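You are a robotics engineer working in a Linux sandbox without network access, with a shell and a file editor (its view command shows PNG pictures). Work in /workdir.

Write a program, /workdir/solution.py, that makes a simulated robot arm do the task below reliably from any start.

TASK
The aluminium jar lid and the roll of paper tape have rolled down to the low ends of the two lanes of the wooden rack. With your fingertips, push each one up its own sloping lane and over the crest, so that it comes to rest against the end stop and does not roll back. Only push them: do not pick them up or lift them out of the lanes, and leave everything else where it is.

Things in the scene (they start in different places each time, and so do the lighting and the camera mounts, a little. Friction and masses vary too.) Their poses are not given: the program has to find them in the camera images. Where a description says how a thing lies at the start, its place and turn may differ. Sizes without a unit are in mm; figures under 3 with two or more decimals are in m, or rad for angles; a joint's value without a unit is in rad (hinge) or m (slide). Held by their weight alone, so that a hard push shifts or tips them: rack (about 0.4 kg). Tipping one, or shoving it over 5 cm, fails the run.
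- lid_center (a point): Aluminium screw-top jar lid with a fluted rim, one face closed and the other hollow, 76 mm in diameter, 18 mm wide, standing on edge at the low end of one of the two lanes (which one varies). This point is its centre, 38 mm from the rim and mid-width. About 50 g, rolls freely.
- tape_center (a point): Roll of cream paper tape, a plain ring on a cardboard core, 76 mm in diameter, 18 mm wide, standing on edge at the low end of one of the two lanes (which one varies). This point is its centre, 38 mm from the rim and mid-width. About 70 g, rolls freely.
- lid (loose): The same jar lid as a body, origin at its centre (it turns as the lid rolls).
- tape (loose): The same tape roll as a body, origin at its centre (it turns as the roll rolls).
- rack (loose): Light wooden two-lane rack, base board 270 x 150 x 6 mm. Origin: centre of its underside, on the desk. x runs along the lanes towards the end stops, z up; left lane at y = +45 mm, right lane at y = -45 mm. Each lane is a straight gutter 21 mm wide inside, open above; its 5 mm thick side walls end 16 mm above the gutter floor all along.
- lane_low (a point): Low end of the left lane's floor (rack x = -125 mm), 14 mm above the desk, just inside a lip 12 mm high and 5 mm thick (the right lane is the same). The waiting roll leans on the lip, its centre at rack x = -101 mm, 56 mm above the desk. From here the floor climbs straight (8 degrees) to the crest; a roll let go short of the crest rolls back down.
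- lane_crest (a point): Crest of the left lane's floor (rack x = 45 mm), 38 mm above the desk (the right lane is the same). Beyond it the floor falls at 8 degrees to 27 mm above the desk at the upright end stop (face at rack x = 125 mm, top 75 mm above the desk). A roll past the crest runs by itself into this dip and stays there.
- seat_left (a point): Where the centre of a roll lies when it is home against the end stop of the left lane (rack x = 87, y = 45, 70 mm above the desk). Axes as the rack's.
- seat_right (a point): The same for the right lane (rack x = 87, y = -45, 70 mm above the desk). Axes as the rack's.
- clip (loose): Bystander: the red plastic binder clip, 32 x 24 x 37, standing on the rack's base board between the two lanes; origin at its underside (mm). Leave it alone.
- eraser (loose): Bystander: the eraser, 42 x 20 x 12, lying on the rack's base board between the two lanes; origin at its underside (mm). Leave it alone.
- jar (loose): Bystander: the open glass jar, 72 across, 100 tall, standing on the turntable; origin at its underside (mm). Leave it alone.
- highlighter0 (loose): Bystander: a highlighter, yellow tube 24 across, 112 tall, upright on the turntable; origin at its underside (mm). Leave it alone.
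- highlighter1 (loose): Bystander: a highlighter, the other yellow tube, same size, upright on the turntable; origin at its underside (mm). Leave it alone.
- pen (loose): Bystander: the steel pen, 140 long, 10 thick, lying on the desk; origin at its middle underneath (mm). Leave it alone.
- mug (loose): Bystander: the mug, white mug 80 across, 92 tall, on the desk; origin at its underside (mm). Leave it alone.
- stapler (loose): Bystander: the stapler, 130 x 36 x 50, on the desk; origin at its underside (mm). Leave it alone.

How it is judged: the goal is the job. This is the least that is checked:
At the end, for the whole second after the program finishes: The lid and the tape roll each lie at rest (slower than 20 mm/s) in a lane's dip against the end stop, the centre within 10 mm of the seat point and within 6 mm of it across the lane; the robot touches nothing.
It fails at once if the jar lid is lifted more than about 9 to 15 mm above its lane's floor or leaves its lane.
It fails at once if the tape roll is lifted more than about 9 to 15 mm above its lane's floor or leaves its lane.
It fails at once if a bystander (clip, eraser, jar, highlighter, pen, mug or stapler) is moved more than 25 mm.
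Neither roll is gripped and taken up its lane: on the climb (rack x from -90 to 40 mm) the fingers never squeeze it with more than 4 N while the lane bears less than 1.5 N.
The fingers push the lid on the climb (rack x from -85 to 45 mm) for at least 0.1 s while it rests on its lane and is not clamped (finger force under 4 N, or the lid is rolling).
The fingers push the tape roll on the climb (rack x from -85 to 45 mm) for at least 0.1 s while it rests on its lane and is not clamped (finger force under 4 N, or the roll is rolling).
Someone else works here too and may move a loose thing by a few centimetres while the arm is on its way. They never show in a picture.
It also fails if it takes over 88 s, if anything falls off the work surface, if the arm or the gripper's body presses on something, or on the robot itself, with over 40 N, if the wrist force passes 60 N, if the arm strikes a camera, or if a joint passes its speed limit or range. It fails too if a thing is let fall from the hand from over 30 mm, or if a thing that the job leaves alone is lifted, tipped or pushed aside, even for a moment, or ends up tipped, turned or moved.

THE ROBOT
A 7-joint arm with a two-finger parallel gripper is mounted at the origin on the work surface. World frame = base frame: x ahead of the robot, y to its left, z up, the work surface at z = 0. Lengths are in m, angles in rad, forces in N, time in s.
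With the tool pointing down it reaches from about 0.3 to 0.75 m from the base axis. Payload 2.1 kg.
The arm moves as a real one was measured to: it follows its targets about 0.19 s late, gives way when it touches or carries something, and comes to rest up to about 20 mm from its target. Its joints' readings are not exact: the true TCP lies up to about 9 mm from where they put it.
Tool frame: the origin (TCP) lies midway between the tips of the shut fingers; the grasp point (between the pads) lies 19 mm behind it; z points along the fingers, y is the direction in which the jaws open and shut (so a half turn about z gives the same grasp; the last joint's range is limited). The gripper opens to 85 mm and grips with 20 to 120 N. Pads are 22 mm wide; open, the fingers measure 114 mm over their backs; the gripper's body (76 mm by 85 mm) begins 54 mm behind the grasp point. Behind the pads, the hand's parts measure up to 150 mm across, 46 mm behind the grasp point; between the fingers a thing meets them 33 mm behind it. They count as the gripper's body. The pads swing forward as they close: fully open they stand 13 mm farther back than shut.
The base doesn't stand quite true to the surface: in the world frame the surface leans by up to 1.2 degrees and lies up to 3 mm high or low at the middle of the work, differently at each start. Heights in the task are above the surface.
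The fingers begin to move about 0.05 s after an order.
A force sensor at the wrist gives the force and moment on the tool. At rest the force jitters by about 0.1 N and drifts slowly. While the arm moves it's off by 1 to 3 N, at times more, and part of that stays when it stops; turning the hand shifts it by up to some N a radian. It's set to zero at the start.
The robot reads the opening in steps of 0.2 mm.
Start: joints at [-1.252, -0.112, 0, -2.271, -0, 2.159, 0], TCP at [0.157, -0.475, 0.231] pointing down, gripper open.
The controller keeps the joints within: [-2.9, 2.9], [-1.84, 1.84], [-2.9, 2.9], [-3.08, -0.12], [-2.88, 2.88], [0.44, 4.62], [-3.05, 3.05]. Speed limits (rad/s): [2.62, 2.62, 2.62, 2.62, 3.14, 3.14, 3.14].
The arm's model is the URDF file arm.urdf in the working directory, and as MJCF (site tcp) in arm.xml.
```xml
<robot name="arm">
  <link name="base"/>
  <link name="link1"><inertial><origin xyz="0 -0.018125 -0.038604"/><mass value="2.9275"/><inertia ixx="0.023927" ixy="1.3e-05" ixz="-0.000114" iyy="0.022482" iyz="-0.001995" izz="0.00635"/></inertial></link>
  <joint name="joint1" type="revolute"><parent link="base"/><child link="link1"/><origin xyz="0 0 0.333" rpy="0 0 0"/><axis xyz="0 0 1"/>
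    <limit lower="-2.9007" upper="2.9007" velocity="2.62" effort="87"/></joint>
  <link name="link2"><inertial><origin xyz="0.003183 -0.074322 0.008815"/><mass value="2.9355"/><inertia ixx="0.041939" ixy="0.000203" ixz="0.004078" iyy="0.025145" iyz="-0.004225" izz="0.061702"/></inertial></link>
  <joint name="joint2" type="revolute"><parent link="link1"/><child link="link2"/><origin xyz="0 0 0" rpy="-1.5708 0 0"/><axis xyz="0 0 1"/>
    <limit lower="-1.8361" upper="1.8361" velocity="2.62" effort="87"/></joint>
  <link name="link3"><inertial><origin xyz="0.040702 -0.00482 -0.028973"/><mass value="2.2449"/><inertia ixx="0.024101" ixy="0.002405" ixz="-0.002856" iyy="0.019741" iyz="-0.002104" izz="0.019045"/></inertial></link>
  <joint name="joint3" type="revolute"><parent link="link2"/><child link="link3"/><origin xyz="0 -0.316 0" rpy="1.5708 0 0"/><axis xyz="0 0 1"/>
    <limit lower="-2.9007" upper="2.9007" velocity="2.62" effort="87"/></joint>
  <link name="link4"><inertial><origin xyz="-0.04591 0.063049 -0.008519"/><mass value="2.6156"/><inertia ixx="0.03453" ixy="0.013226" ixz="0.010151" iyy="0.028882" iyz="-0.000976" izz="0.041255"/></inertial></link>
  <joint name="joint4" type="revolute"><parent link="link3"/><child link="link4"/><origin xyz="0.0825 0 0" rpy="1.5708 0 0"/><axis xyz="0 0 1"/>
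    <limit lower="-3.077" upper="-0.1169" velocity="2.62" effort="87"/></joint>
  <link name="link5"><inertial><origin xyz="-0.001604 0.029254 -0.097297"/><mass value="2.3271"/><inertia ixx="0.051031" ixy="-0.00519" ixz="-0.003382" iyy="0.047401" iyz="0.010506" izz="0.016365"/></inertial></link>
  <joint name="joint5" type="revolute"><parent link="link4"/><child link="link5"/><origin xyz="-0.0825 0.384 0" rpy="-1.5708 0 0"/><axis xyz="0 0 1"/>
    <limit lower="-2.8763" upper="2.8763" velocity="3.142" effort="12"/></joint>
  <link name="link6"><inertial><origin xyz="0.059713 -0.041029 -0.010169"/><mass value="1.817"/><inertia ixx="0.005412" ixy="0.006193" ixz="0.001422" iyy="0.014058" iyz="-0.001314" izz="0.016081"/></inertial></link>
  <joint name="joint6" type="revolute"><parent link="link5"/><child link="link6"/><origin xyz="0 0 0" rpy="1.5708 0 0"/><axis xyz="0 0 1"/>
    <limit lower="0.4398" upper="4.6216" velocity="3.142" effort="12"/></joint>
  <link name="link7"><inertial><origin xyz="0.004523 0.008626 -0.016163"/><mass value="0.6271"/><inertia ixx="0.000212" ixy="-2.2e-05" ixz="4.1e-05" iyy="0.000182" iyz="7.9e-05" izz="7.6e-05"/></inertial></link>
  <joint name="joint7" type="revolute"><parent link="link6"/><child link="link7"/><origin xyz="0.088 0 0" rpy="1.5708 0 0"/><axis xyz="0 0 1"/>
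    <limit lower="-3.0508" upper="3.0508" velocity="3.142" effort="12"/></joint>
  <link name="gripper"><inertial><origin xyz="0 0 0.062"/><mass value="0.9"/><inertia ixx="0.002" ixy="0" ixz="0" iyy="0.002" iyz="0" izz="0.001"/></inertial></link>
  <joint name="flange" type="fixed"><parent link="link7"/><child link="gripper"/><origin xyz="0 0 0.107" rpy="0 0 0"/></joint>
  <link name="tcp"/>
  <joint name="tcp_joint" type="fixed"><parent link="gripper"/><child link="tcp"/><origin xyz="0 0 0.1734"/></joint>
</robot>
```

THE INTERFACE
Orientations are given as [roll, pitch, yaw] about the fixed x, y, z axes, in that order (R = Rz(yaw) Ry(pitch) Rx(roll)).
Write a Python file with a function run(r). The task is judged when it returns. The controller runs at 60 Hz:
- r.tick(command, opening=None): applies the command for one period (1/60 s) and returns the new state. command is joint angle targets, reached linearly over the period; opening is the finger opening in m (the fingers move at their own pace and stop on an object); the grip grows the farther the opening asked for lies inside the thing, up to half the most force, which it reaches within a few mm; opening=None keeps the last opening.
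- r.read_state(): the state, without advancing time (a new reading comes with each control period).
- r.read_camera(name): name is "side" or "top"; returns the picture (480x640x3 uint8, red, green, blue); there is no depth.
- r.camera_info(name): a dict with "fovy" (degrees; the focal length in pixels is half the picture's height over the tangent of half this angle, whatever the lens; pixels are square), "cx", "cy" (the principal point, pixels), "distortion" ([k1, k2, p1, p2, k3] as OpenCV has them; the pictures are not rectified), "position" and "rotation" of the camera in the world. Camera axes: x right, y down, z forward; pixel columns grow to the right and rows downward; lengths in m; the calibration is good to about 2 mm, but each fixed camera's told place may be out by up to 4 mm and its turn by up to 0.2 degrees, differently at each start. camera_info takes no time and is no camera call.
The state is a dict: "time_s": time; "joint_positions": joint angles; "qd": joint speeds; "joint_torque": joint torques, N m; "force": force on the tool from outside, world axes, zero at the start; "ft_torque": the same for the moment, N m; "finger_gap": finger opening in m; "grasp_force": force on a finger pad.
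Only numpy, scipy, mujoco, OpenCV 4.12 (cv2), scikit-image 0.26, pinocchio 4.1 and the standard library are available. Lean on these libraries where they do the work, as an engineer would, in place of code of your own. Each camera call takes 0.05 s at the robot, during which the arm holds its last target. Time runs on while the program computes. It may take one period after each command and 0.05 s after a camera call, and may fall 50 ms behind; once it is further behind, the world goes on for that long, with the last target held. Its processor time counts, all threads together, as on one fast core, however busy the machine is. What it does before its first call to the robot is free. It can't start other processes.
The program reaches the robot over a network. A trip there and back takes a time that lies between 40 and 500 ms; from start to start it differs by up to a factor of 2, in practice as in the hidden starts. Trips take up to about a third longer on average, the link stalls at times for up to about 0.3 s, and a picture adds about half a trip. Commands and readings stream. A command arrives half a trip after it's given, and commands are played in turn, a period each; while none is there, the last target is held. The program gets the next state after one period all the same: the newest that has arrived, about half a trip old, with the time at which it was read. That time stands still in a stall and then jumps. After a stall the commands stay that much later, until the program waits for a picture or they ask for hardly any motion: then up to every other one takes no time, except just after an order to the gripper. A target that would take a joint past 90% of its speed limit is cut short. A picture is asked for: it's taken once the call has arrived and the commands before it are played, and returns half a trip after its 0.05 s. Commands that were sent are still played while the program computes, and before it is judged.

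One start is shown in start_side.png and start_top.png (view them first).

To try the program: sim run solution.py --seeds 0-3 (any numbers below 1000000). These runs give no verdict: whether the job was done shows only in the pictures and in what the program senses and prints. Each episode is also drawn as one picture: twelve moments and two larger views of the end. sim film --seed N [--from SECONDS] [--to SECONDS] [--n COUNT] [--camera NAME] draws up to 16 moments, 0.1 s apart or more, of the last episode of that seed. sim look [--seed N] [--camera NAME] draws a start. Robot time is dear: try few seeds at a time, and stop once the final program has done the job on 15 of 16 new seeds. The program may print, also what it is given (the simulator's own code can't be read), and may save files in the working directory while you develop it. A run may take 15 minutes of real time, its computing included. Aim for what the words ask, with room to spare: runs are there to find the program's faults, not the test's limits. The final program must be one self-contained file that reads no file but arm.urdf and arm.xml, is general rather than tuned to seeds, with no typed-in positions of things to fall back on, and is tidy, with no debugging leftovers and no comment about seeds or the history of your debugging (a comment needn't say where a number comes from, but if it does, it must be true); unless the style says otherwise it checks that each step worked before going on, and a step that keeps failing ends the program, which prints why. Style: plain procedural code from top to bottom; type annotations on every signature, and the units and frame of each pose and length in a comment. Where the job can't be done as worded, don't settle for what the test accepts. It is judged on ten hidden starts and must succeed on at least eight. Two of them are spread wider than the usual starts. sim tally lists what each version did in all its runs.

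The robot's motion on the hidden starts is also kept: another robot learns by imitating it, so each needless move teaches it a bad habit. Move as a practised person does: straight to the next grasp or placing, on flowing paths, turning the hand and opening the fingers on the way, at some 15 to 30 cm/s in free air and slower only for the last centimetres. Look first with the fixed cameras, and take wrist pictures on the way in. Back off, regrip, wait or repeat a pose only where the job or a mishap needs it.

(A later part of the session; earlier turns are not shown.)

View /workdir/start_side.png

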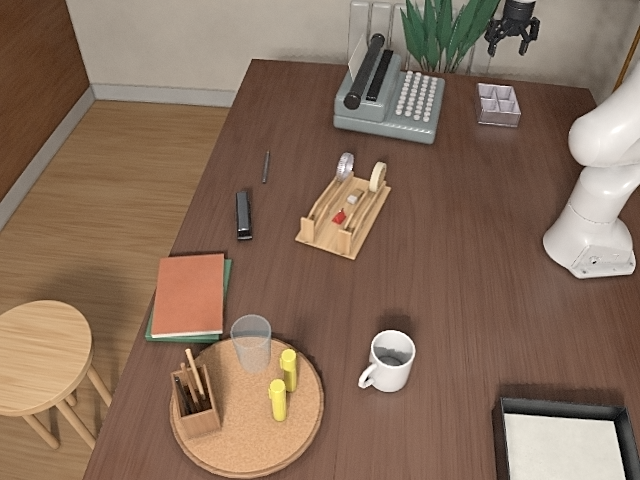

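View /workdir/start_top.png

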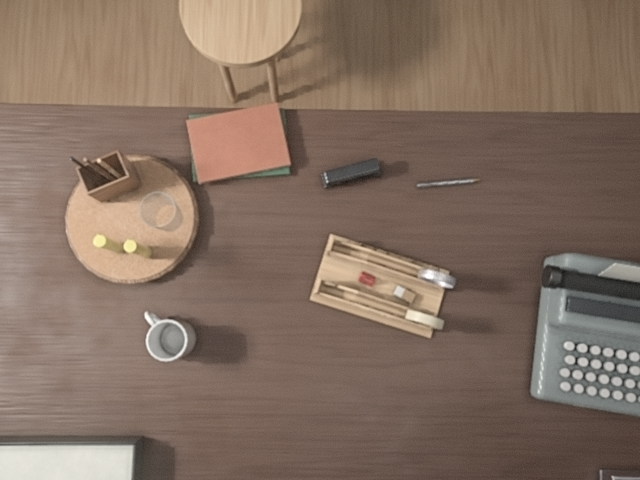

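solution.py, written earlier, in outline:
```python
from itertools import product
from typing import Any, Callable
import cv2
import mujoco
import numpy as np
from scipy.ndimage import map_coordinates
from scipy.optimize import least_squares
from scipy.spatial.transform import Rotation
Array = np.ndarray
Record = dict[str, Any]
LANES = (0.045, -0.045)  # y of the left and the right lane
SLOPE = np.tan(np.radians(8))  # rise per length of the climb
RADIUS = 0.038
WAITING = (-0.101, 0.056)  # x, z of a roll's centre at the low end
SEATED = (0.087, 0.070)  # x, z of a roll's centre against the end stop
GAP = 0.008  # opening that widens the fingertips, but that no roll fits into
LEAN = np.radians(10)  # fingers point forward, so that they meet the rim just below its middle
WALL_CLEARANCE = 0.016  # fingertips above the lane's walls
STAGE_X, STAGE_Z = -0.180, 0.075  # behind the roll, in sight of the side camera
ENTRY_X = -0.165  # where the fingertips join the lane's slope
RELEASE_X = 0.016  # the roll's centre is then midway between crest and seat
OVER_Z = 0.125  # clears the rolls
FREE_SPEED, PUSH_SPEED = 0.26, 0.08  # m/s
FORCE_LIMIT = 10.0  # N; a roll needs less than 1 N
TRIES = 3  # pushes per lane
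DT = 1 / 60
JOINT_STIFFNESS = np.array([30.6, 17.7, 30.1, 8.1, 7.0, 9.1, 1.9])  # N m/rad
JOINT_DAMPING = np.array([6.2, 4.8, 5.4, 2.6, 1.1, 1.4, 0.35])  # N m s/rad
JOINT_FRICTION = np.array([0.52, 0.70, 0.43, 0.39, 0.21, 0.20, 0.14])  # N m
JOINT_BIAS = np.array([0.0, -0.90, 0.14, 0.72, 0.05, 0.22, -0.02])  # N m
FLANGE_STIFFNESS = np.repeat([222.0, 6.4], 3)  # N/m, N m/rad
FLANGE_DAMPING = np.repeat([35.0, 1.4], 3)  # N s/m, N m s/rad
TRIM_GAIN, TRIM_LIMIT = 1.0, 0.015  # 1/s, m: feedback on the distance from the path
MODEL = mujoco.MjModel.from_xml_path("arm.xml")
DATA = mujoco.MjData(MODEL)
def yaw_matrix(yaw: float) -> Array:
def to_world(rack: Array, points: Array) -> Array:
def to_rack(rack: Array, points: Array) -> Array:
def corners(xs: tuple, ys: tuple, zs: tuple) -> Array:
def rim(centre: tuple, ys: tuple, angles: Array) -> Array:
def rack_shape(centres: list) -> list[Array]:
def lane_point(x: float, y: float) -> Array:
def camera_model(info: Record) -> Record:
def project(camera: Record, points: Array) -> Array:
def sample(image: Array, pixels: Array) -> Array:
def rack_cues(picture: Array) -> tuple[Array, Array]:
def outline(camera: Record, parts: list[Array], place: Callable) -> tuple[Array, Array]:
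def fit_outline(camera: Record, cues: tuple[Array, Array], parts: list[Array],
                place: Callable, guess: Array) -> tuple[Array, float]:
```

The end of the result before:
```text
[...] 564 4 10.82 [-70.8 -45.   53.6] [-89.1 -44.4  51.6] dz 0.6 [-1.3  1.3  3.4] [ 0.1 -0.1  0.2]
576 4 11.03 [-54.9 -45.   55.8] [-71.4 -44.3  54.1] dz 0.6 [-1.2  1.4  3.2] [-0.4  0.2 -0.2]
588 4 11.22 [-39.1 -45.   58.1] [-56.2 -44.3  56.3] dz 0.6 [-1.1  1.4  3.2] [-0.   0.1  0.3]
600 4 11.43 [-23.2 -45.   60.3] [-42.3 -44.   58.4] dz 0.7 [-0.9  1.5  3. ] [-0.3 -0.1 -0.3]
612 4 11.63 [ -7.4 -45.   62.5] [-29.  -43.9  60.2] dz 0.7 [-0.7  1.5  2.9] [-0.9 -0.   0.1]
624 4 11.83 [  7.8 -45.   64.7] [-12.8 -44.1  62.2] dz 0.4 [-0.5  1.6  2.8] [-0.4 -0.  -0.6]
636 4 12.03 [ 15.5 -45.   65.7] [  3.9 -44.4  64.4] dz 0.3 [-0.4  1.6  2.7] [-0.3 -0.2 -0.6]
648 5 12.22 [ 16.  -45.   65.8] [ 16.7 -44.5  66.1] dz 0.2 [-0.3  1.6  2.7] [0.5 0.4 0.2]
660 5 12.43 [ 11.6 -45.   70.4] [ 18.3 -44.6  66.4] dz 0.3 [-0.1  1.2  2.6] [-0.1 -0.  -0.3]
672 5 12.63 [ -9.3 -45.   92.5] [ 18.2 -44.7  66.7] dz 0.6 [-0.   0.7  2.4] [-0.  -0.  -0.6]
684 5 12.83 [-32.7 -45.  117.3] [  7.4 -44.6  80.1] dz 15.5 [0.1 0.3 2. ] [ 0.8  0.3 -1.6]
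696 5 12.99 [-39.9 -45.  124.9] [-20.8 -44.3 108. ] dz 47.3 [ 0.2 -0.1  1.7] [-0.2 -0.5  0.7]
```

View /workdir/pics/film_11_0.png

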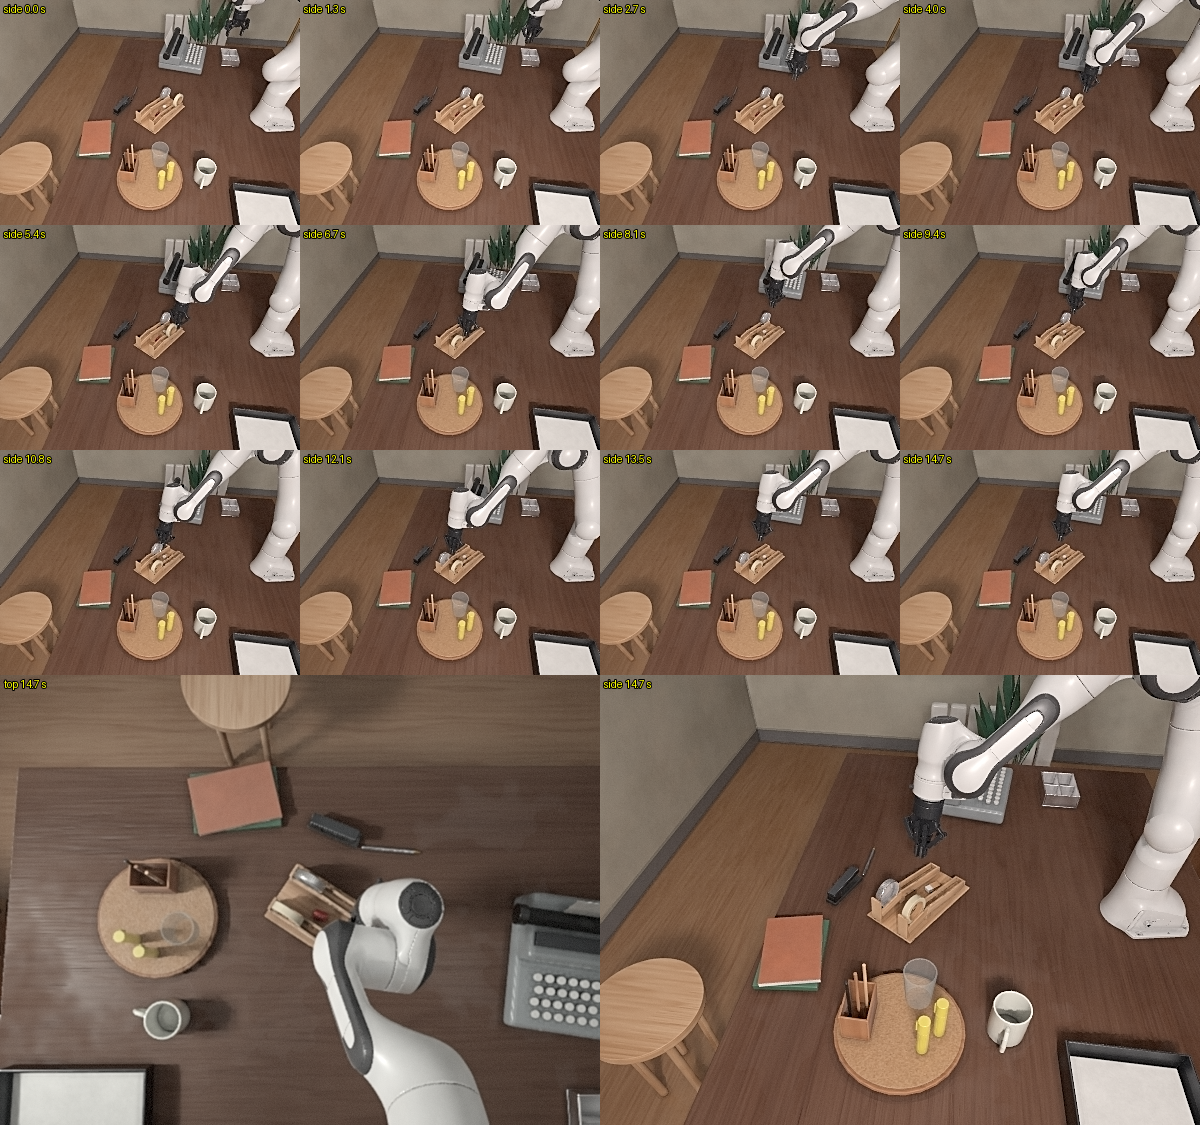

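```bash
cd /workdir; cat > hv.py <<'E'
from solution import *
import pickle,glob
rows=[];rows2=[]
for f in sorted(glob.glob('data/r_*')):
    d=pickle.load(open(f,'rb')); cam=camera_model(d['info']['side']); r=[]; r2=[]
    for n,im,k,_ in d['pics'][2:]:
        s=d['log'][k]['s']; p,R=tcp_pose(s['joint_positions']); u=project(cam,p[None])[0]; c=u.astype(int)-[40,55]
        i=cv2.resize(im[c[1]:c[1]+70,c[0]:c[0]+80,::-1],None,fx=7,fy=7,interpolation=cv2.INTER_CUBIC)
        i=(255*(i/255)**.7).astype(np.uint8)
        cv2.circle(i,tuple(((u-c+.5)*7).astype(int).tolist()),3,(0,255,0),-1); r.append(i)
        c=project(cam,d['log'][k]['rack'][None,:3])[0].astype(int)-[65,70]
        r2.append(cv2.resize(im[c[1]:c[1]+115,c[0]:c[0]+130,::-1],None,fx=4,fy=4,interpolation=cv2.INTER_CUBIC))
        print(s['finger_gap'],s['time_s'],d['log'][k-1]['s']['time_s'],abs(s['qd']).max())
    rows.append(np.hstack(r)); rows2.append(np.hstack(r2))
cv2.imwrite('m2.png',np.vstack(rows));cv2.imwrite('m.png',np.vstack(rows2))
E
python hv.py
```

View /workdir/m2.png

View /workdir/m.png

```text
0.007980000000000001 3.7083 3.3417 0.005573953659573459
0.007980000000000001 9.0 8.5667 0.014275115404713191
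0.007980000000000001 13.5417 13.1167 0.001176427032620286
0.007980000000000001 3.7833 3.3917 0.01008159841762404
0.007980000000000001 9.0583 8.6583 0.004442207899843847
0.007980000000000001 13.6583 13.1833 0.006473293578039381
0.007980000000000001 3.575 3.25 0.003022061637201513
0.007980000000000001 8.775 8.45 0.005852822303251948
0.007980000000000001 13.2583 12.875 0.005915636042544235
0.007980000000000001 3.6417 3.2833 0.00450694111682186
0.007980000000000001 8.8333 8.5167 0.00408849743972945
0.007980000000000001 13.2917 12.9583 0.005755954292418699
```

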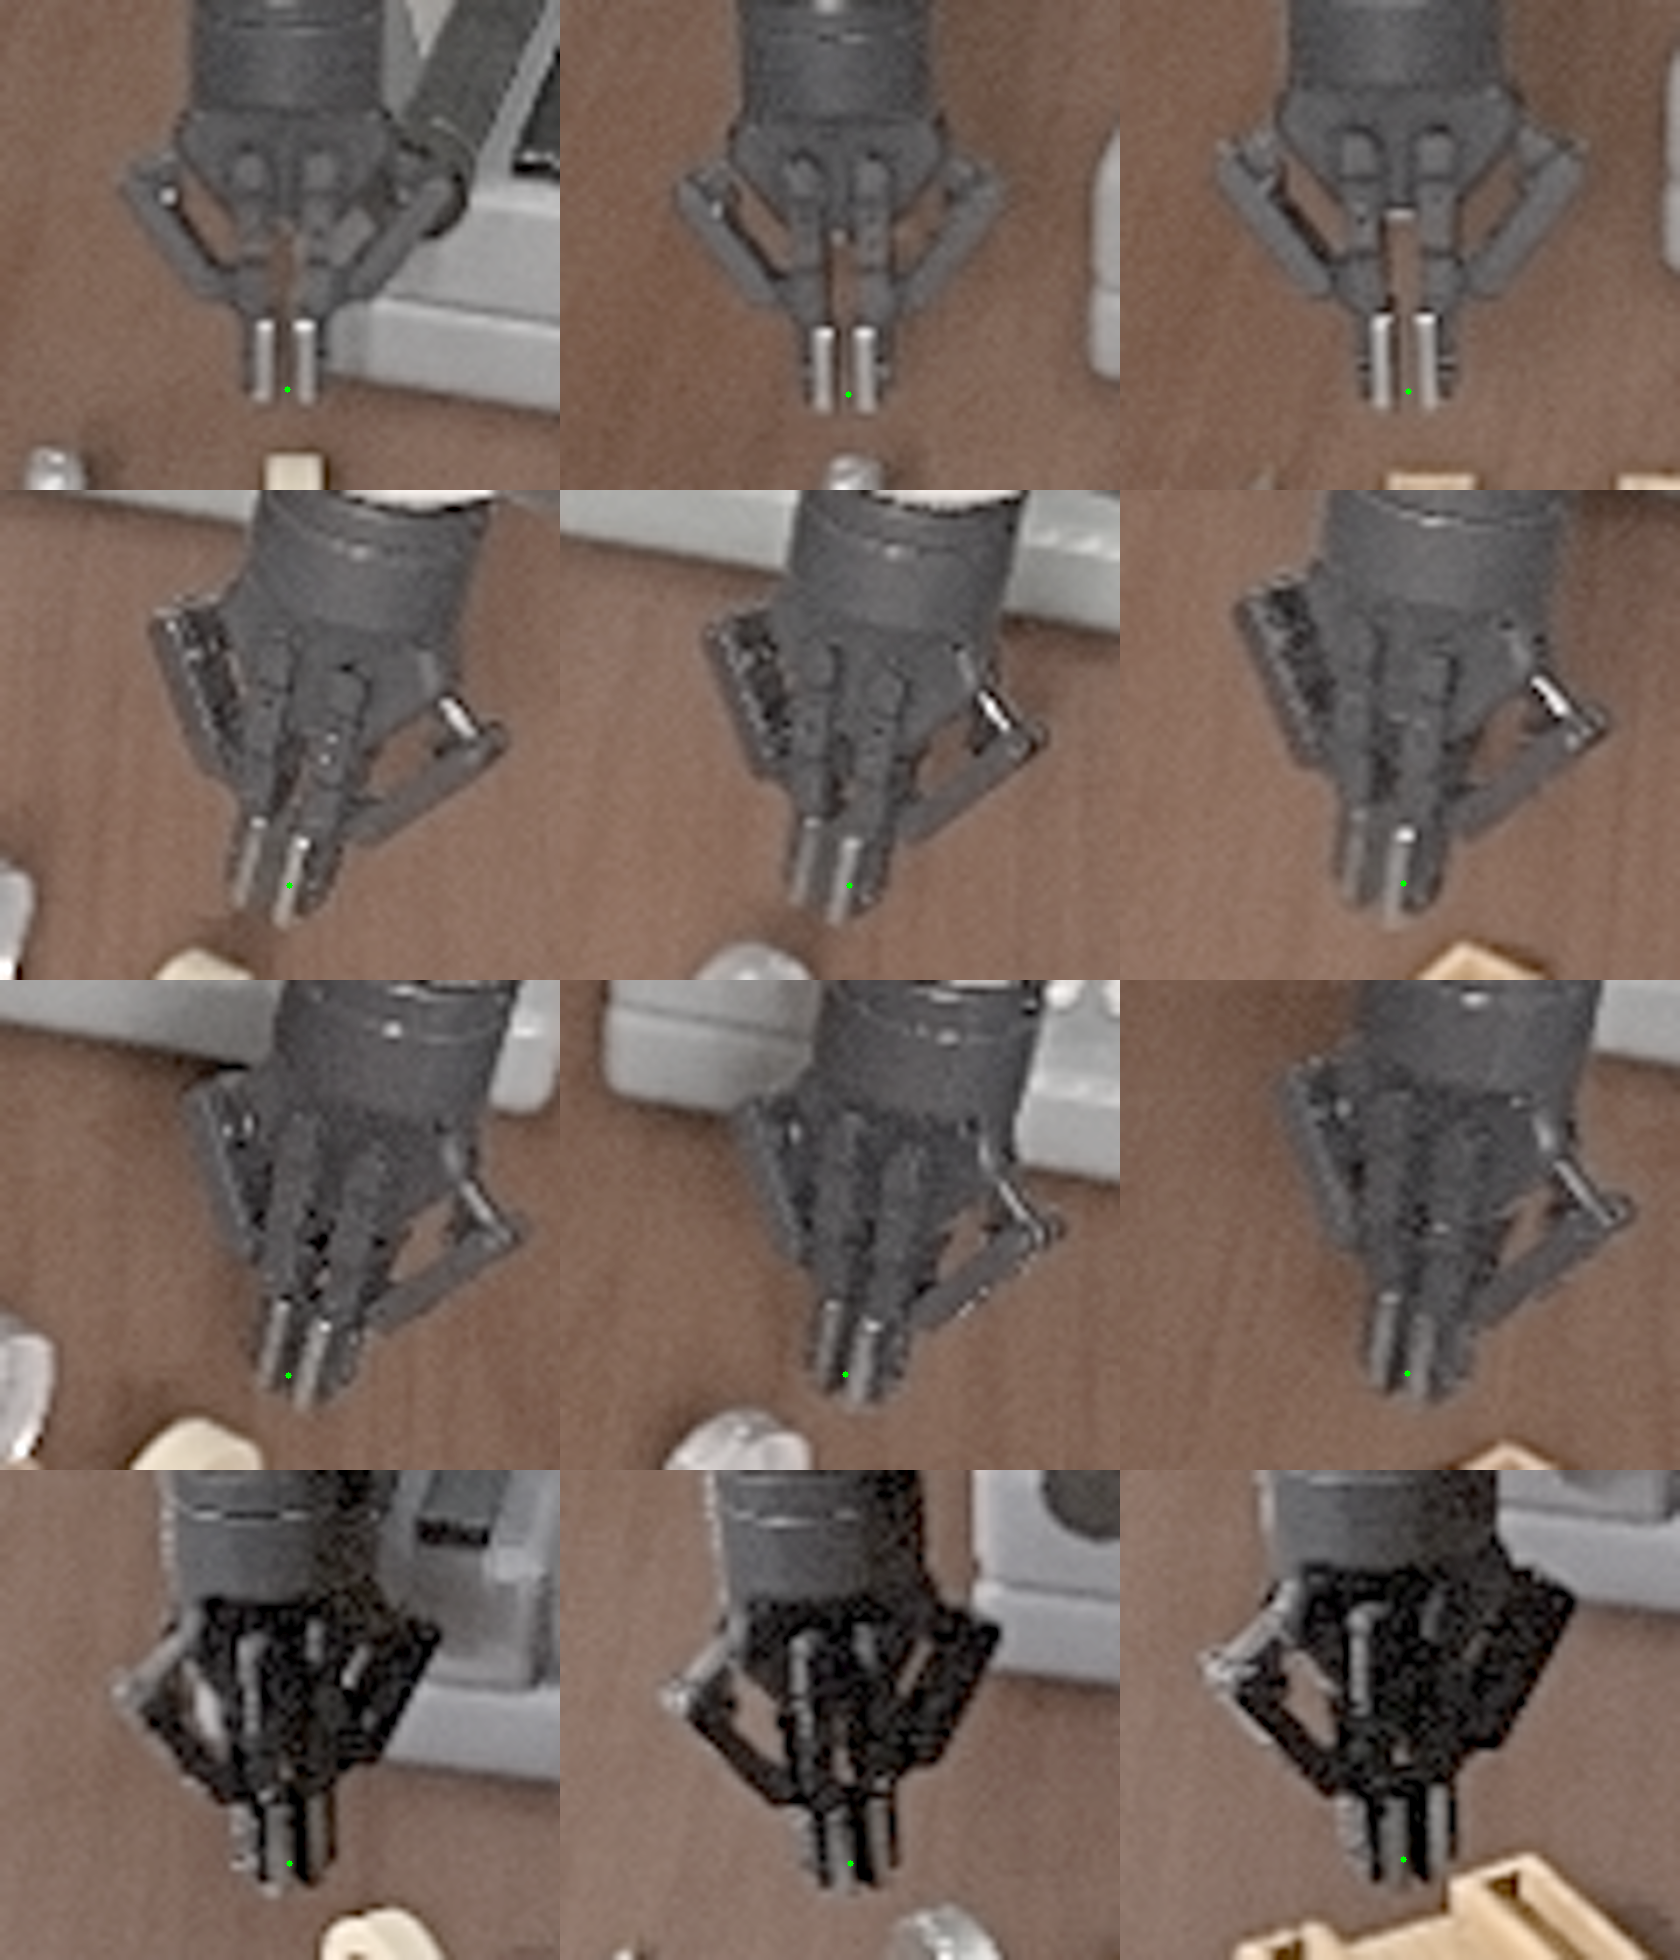

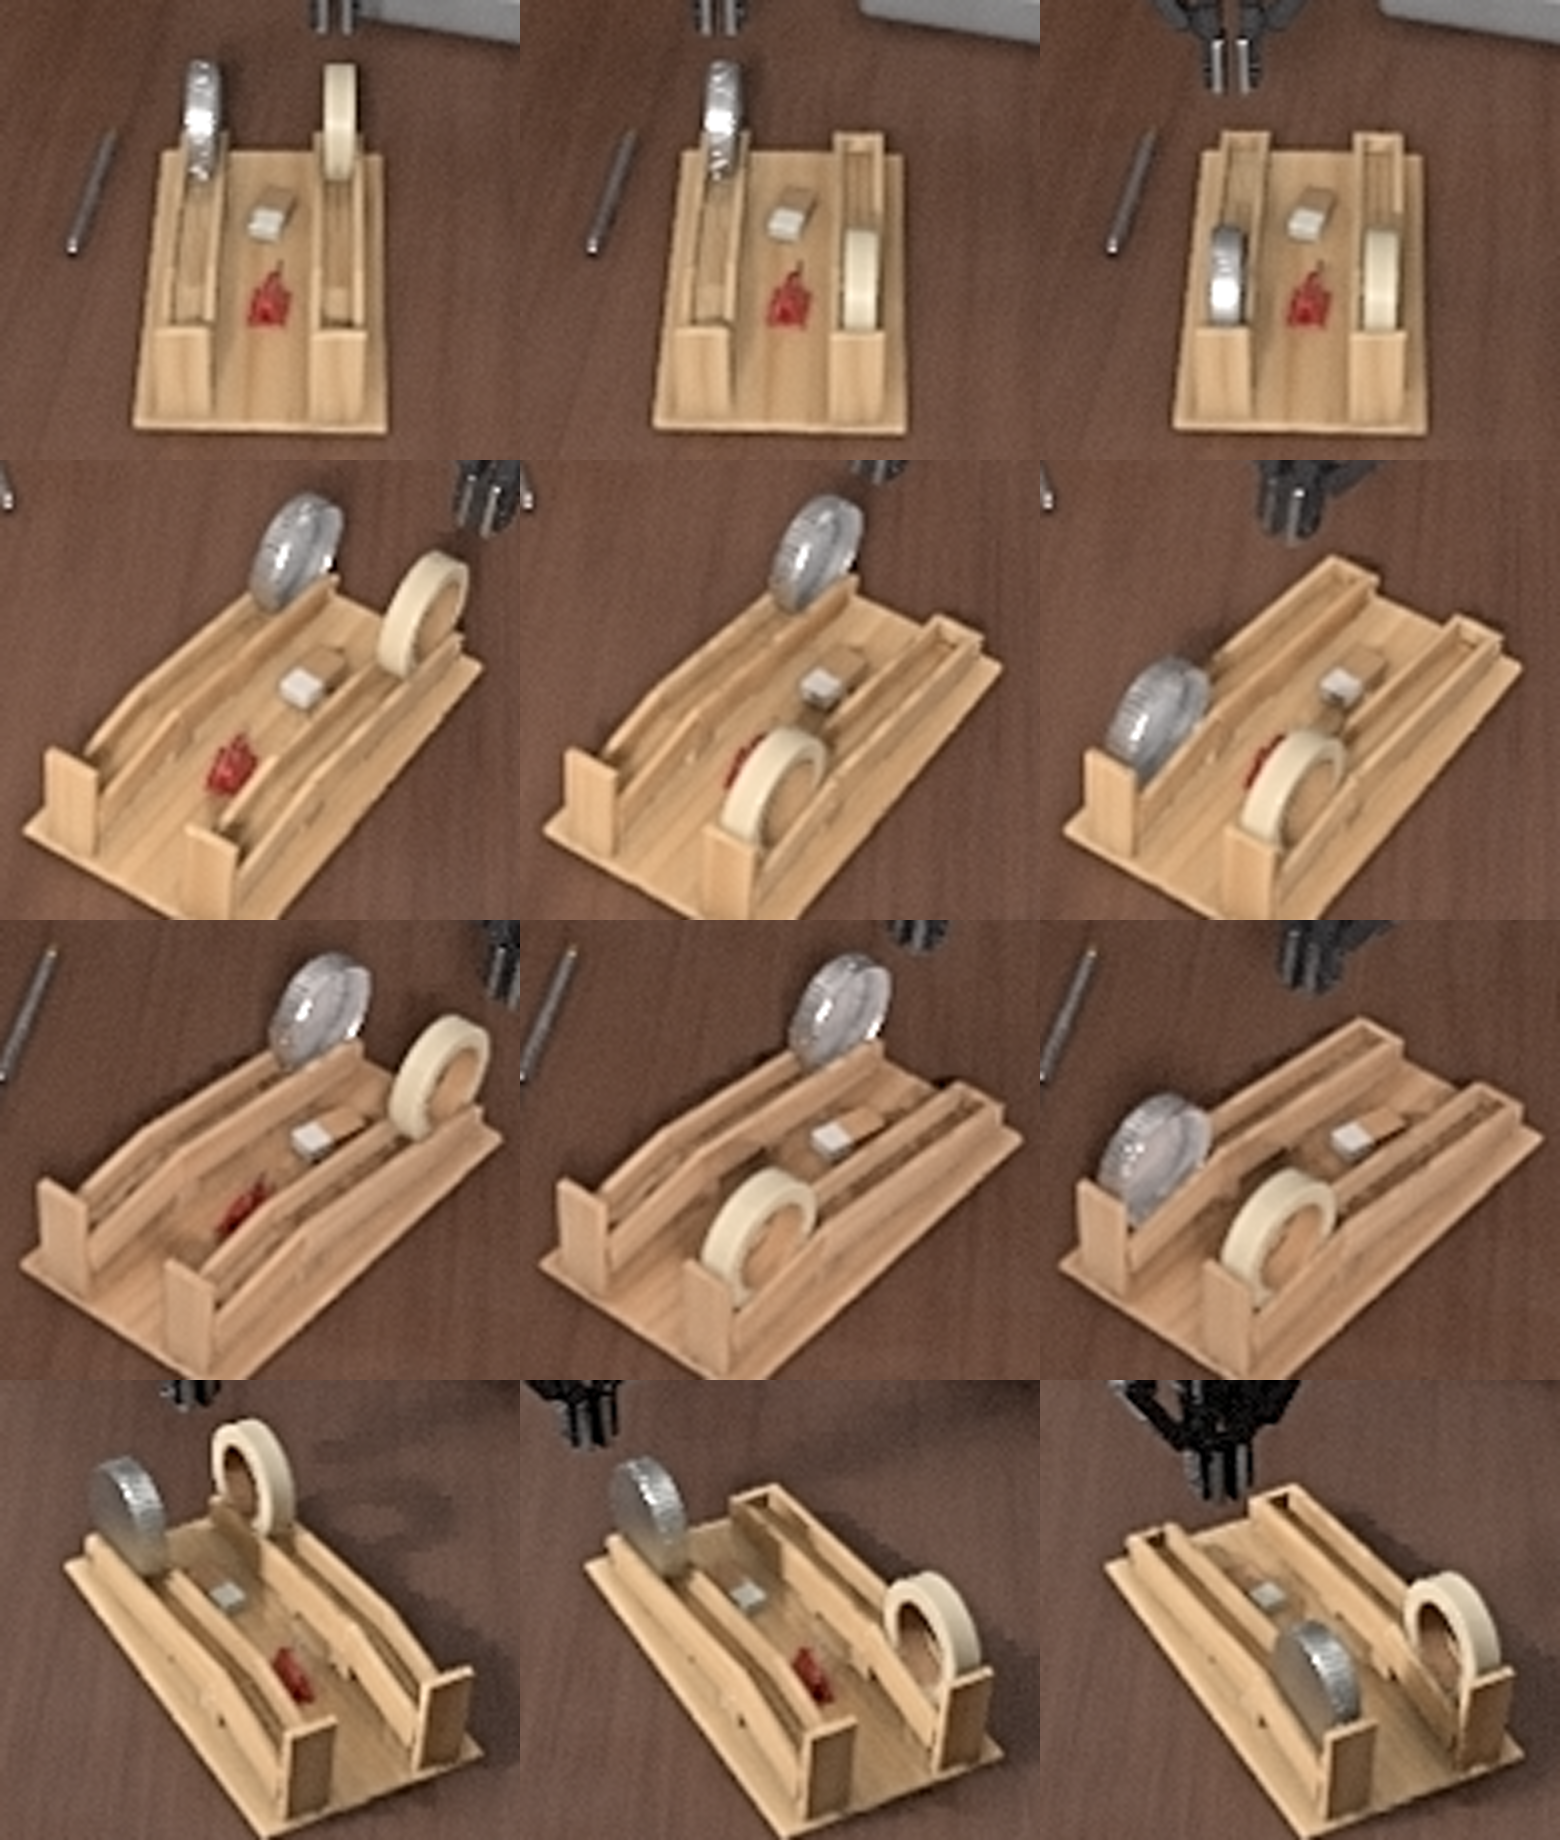

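```bash
cd /workdir; cat > hm.py <<'E'
from solution import *
import pickle,glob
np.set_printoptions(precision=2,suppress=True,linewidth=170)
def hand_cues(picture):
    red,_,blue=cv2.split(picture.astype(np.float32))
    dark=-np.log(np.maximum(2*red-blue,0)+20)
    return dark,dark
def sec(x,y,z): return corners((-x,x),(-y,y),(z,))
def shape(g):
    g=np.array(g)/1e3
    ring=[[.0375*np.cos(a),.0375*np.sin(a),z] for a in np.radians(np.arange(0,360,30)) for z in(-.125,-.16)]
    return [np.vstack([sec(.011,g[0],0),sec(.011,g[1],-.012),sec(.011,g[1],-.05)]),
            np.vstack([sec(g[2],g[3],-.045),sec(g[2],g[4],-g[5]),sec(g[2],g[6],-.125)]),np.array(ring)]
S=[]
for f in sorted(glob.glob('data/r_*')):
    d=pickle.load(open(f,'rb'))
    class Rr:
        it=iter(d['pics'])
        def camera_info(s,n): return d['info'][n]
        def read_camera(s,n): return next(s.it)[1]
    rack,cam=find_rack(Rr())
    for n,im,k,_ in d['pics'][2:]:
        p,R=tcp_pose(d['log'][k]['s']['joint_positions']); ray=p-cam['position']; ray/=np.linalg.norm(ray)
        a=np.cross(ray,[0,0,1]);a/=np.linalg.norm(a); B=np.array([a,np.cross(a,ray)])
        S.append((cam,im,hand_cues(im),p,R,B))
        # roll colour
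        l=np.log(im.astype(np.float32)+8); warm=l[...,0]-l[...,2]
        wood=np.median(sample(warm,project(cam,to_world(rack,corners(np.linspace(-.1,.1,9),(-.058,.058),(.03,))))))
        print(f,k,round(wood,2),[[round(float(np.median(sample(warm,project(cam,to_world(rack,rim(c,(y-.003,y+.003),np.radians(np.arange(30,101,10))))))))/wood,2) for c in(WAITING,SEATED)] for y in LANES])
def score(g,V,idx=None):
    parts=shape(g); t=0
    for (cam,im,cu,p,R,B),v in zip(S,V):
        pl=lambda x:x@R.T+p+v@B
        P,N=outline(cam,parts,pl); U=project(cam,pl(P))
        t+=np.clip(sample(cu[0],U-N)-sample(cu[0],U+N),-.1,.5).mean()
    return t/len(S)
g=np.array([14,18.5,12,30,68,100,40.])
from scipy.optimize import minimize
for it in range(3):
    out=[fit_outline(cam,cu,shape(g),lambda v,x:x@R.T+p+v@B,np.zeros(2)) for cam,im,cu,p,R,B in S]
    V=[o[0] for o in out]; print(np.c_[np.array(V)*1e3,[o[1] for o in out]].T)
    if it<2: g=minimize(lambda g:-score(g,V),g,method='Nelder-Mead',options=dict(maxfev=200,initial_simplex=np.vstack([g,g+3*np.eye(7)]))).x; print(g)
T=[]
for (cam,im,cu,p,R,B),v in zip(S,V):
    c=project(cam,p[None])[0].astype(int)-[40,55]
    i=cv2.resize(im[c[1]:c[1]+70,c[0]:c[0]+80,::-1],None,fx=7,fy=7,interpolation=cv2.INTER_CUBIC); i=(255*(i/255)**.7).astype(np.uint8)
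    pl=lambda x:x@R.T+p+v@B
    for u in project(cam,pl(outline(cam,shape(g),pl)[0])): cv2.circle(i,tuple(((u-c+.5)*7).astype(int).tolist()),2,(0,255,0),-1)
    T.append(i)
cv2.imwrite('m2.png',np.vstack([np.hstack(T[i:i+3]) for i in range(0,12,3)]))
E
python hm.py
```

View /workdir/m2.png

```text
data/r_446512.pkl 161 0.4 [[np.float32(0.5), np.float32(1.27)], [np.float32(0.07), np.float32(1.14)]]
data/r_446512.pkl 454 0.42 [[np.float32(1.17), np.float32(0.5)], [np.float32(0.07), np.float32(1.07)]]
data/r_446512.pkl 702 0.38 [[np.float32(1.3), np.float32(0.56)], [np.float32(0.9), np.float32(0.16)]]
data/r_453273.pkl 161 0.51 [[np.float32(0.48), np.float32(1.49)], [np.float32(0.15), np.float32(0.96)]]
data/r_453273.pkl 454 0.5 [[np.float32(1.01), np.float32(0.5)], [np.float32(0.16), np.float32(0.97)]]
data/r_453273.pkl 702 0.48 [[np.float32(1.07), np.float32(0.53)], [np.float32(0.94), np.float32(0.18)]]
data/r_463363.pkl 157 0.48 [[np.float32(0.48), np.float32(1.25)], [np.float32(0.16), np.float32(1.13)]]
data/r_463363.pkl 450 0.46 [[np.float32(1.17), np.float32(0.5)], [np.float32(0.18), np.float32(1.16)]]
data/r_463363.pkl 698 0.43 [[np.float32(1.24), np.float32(0.54)], [np.float32(1.16), np.float32(0.18)]]
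data/r_468221.pkl 160 0.45 [[np.float32(0.47), np.float32(0.84)], [np.float32(0.13), np.float32(1.33)]]
data/r_468221.pkl 453 0.43 [[np.float32(0.95), np.float32(0.51)], [np.float32(0.13), np.float32(1.38)]]
data/r_468221.pkl 701 0.43 [[np.float32(0.94), np.float32(0.5)], [np.float32(0.92), np.float32(0.17)]]
[[ -0.38  -0.81  -0.57  -1.97  -4.86  -3.83   0.36  -1.83   3.44   3.45   2.44   2.97]
 [ -7.38 -10.11  -9.01   6.94  -4.46  -7.73   9.29  -6.76  -2.63 -11.47 -13.   -11.54]
 [  0.56   0.53   0.49   0.34   0.3    0.31   0.34   0.43   0.26   0.43   0.42   0.42]]
[11.3  16.01 10.4  31.58 68.97 98.9  42.16]
[[  0.07  -0.04  -0.91  -2.22  -5.49  -5.82  -1.3   -1.98   3.25   4.12   2.86   3.5 ]
 [ -7.25  -9.58  -7.84   7.13  -8.21  -7.37  -7.56  -5.92  -1.19  -9.88 -12.1  -10.81]
 [  0.54   0.42   0.52   0.35   0.53   0.51   0.52   0.44   0.3    0.51   0.55   0.52]]
[ 3.88 16.33  8.99 32.07 64.13 89.44 28.27]
[[ -0.6   -1.19  -0.78  -4.5   -5.76  -6.25  -1.93  -2.44  -2.36   3.92   2.89   3.37]
 [ -6.24  -8.44  -7.14  -8.47  -8.36  -7.54  -7.57  -7.54  -5.86 -10.96 -12.88 -11.29]
 [  0.7    0.66   0.67   0.69   0.65   0.57   0.59   0.54   0.47   0.61   0.6    0.65]]
```

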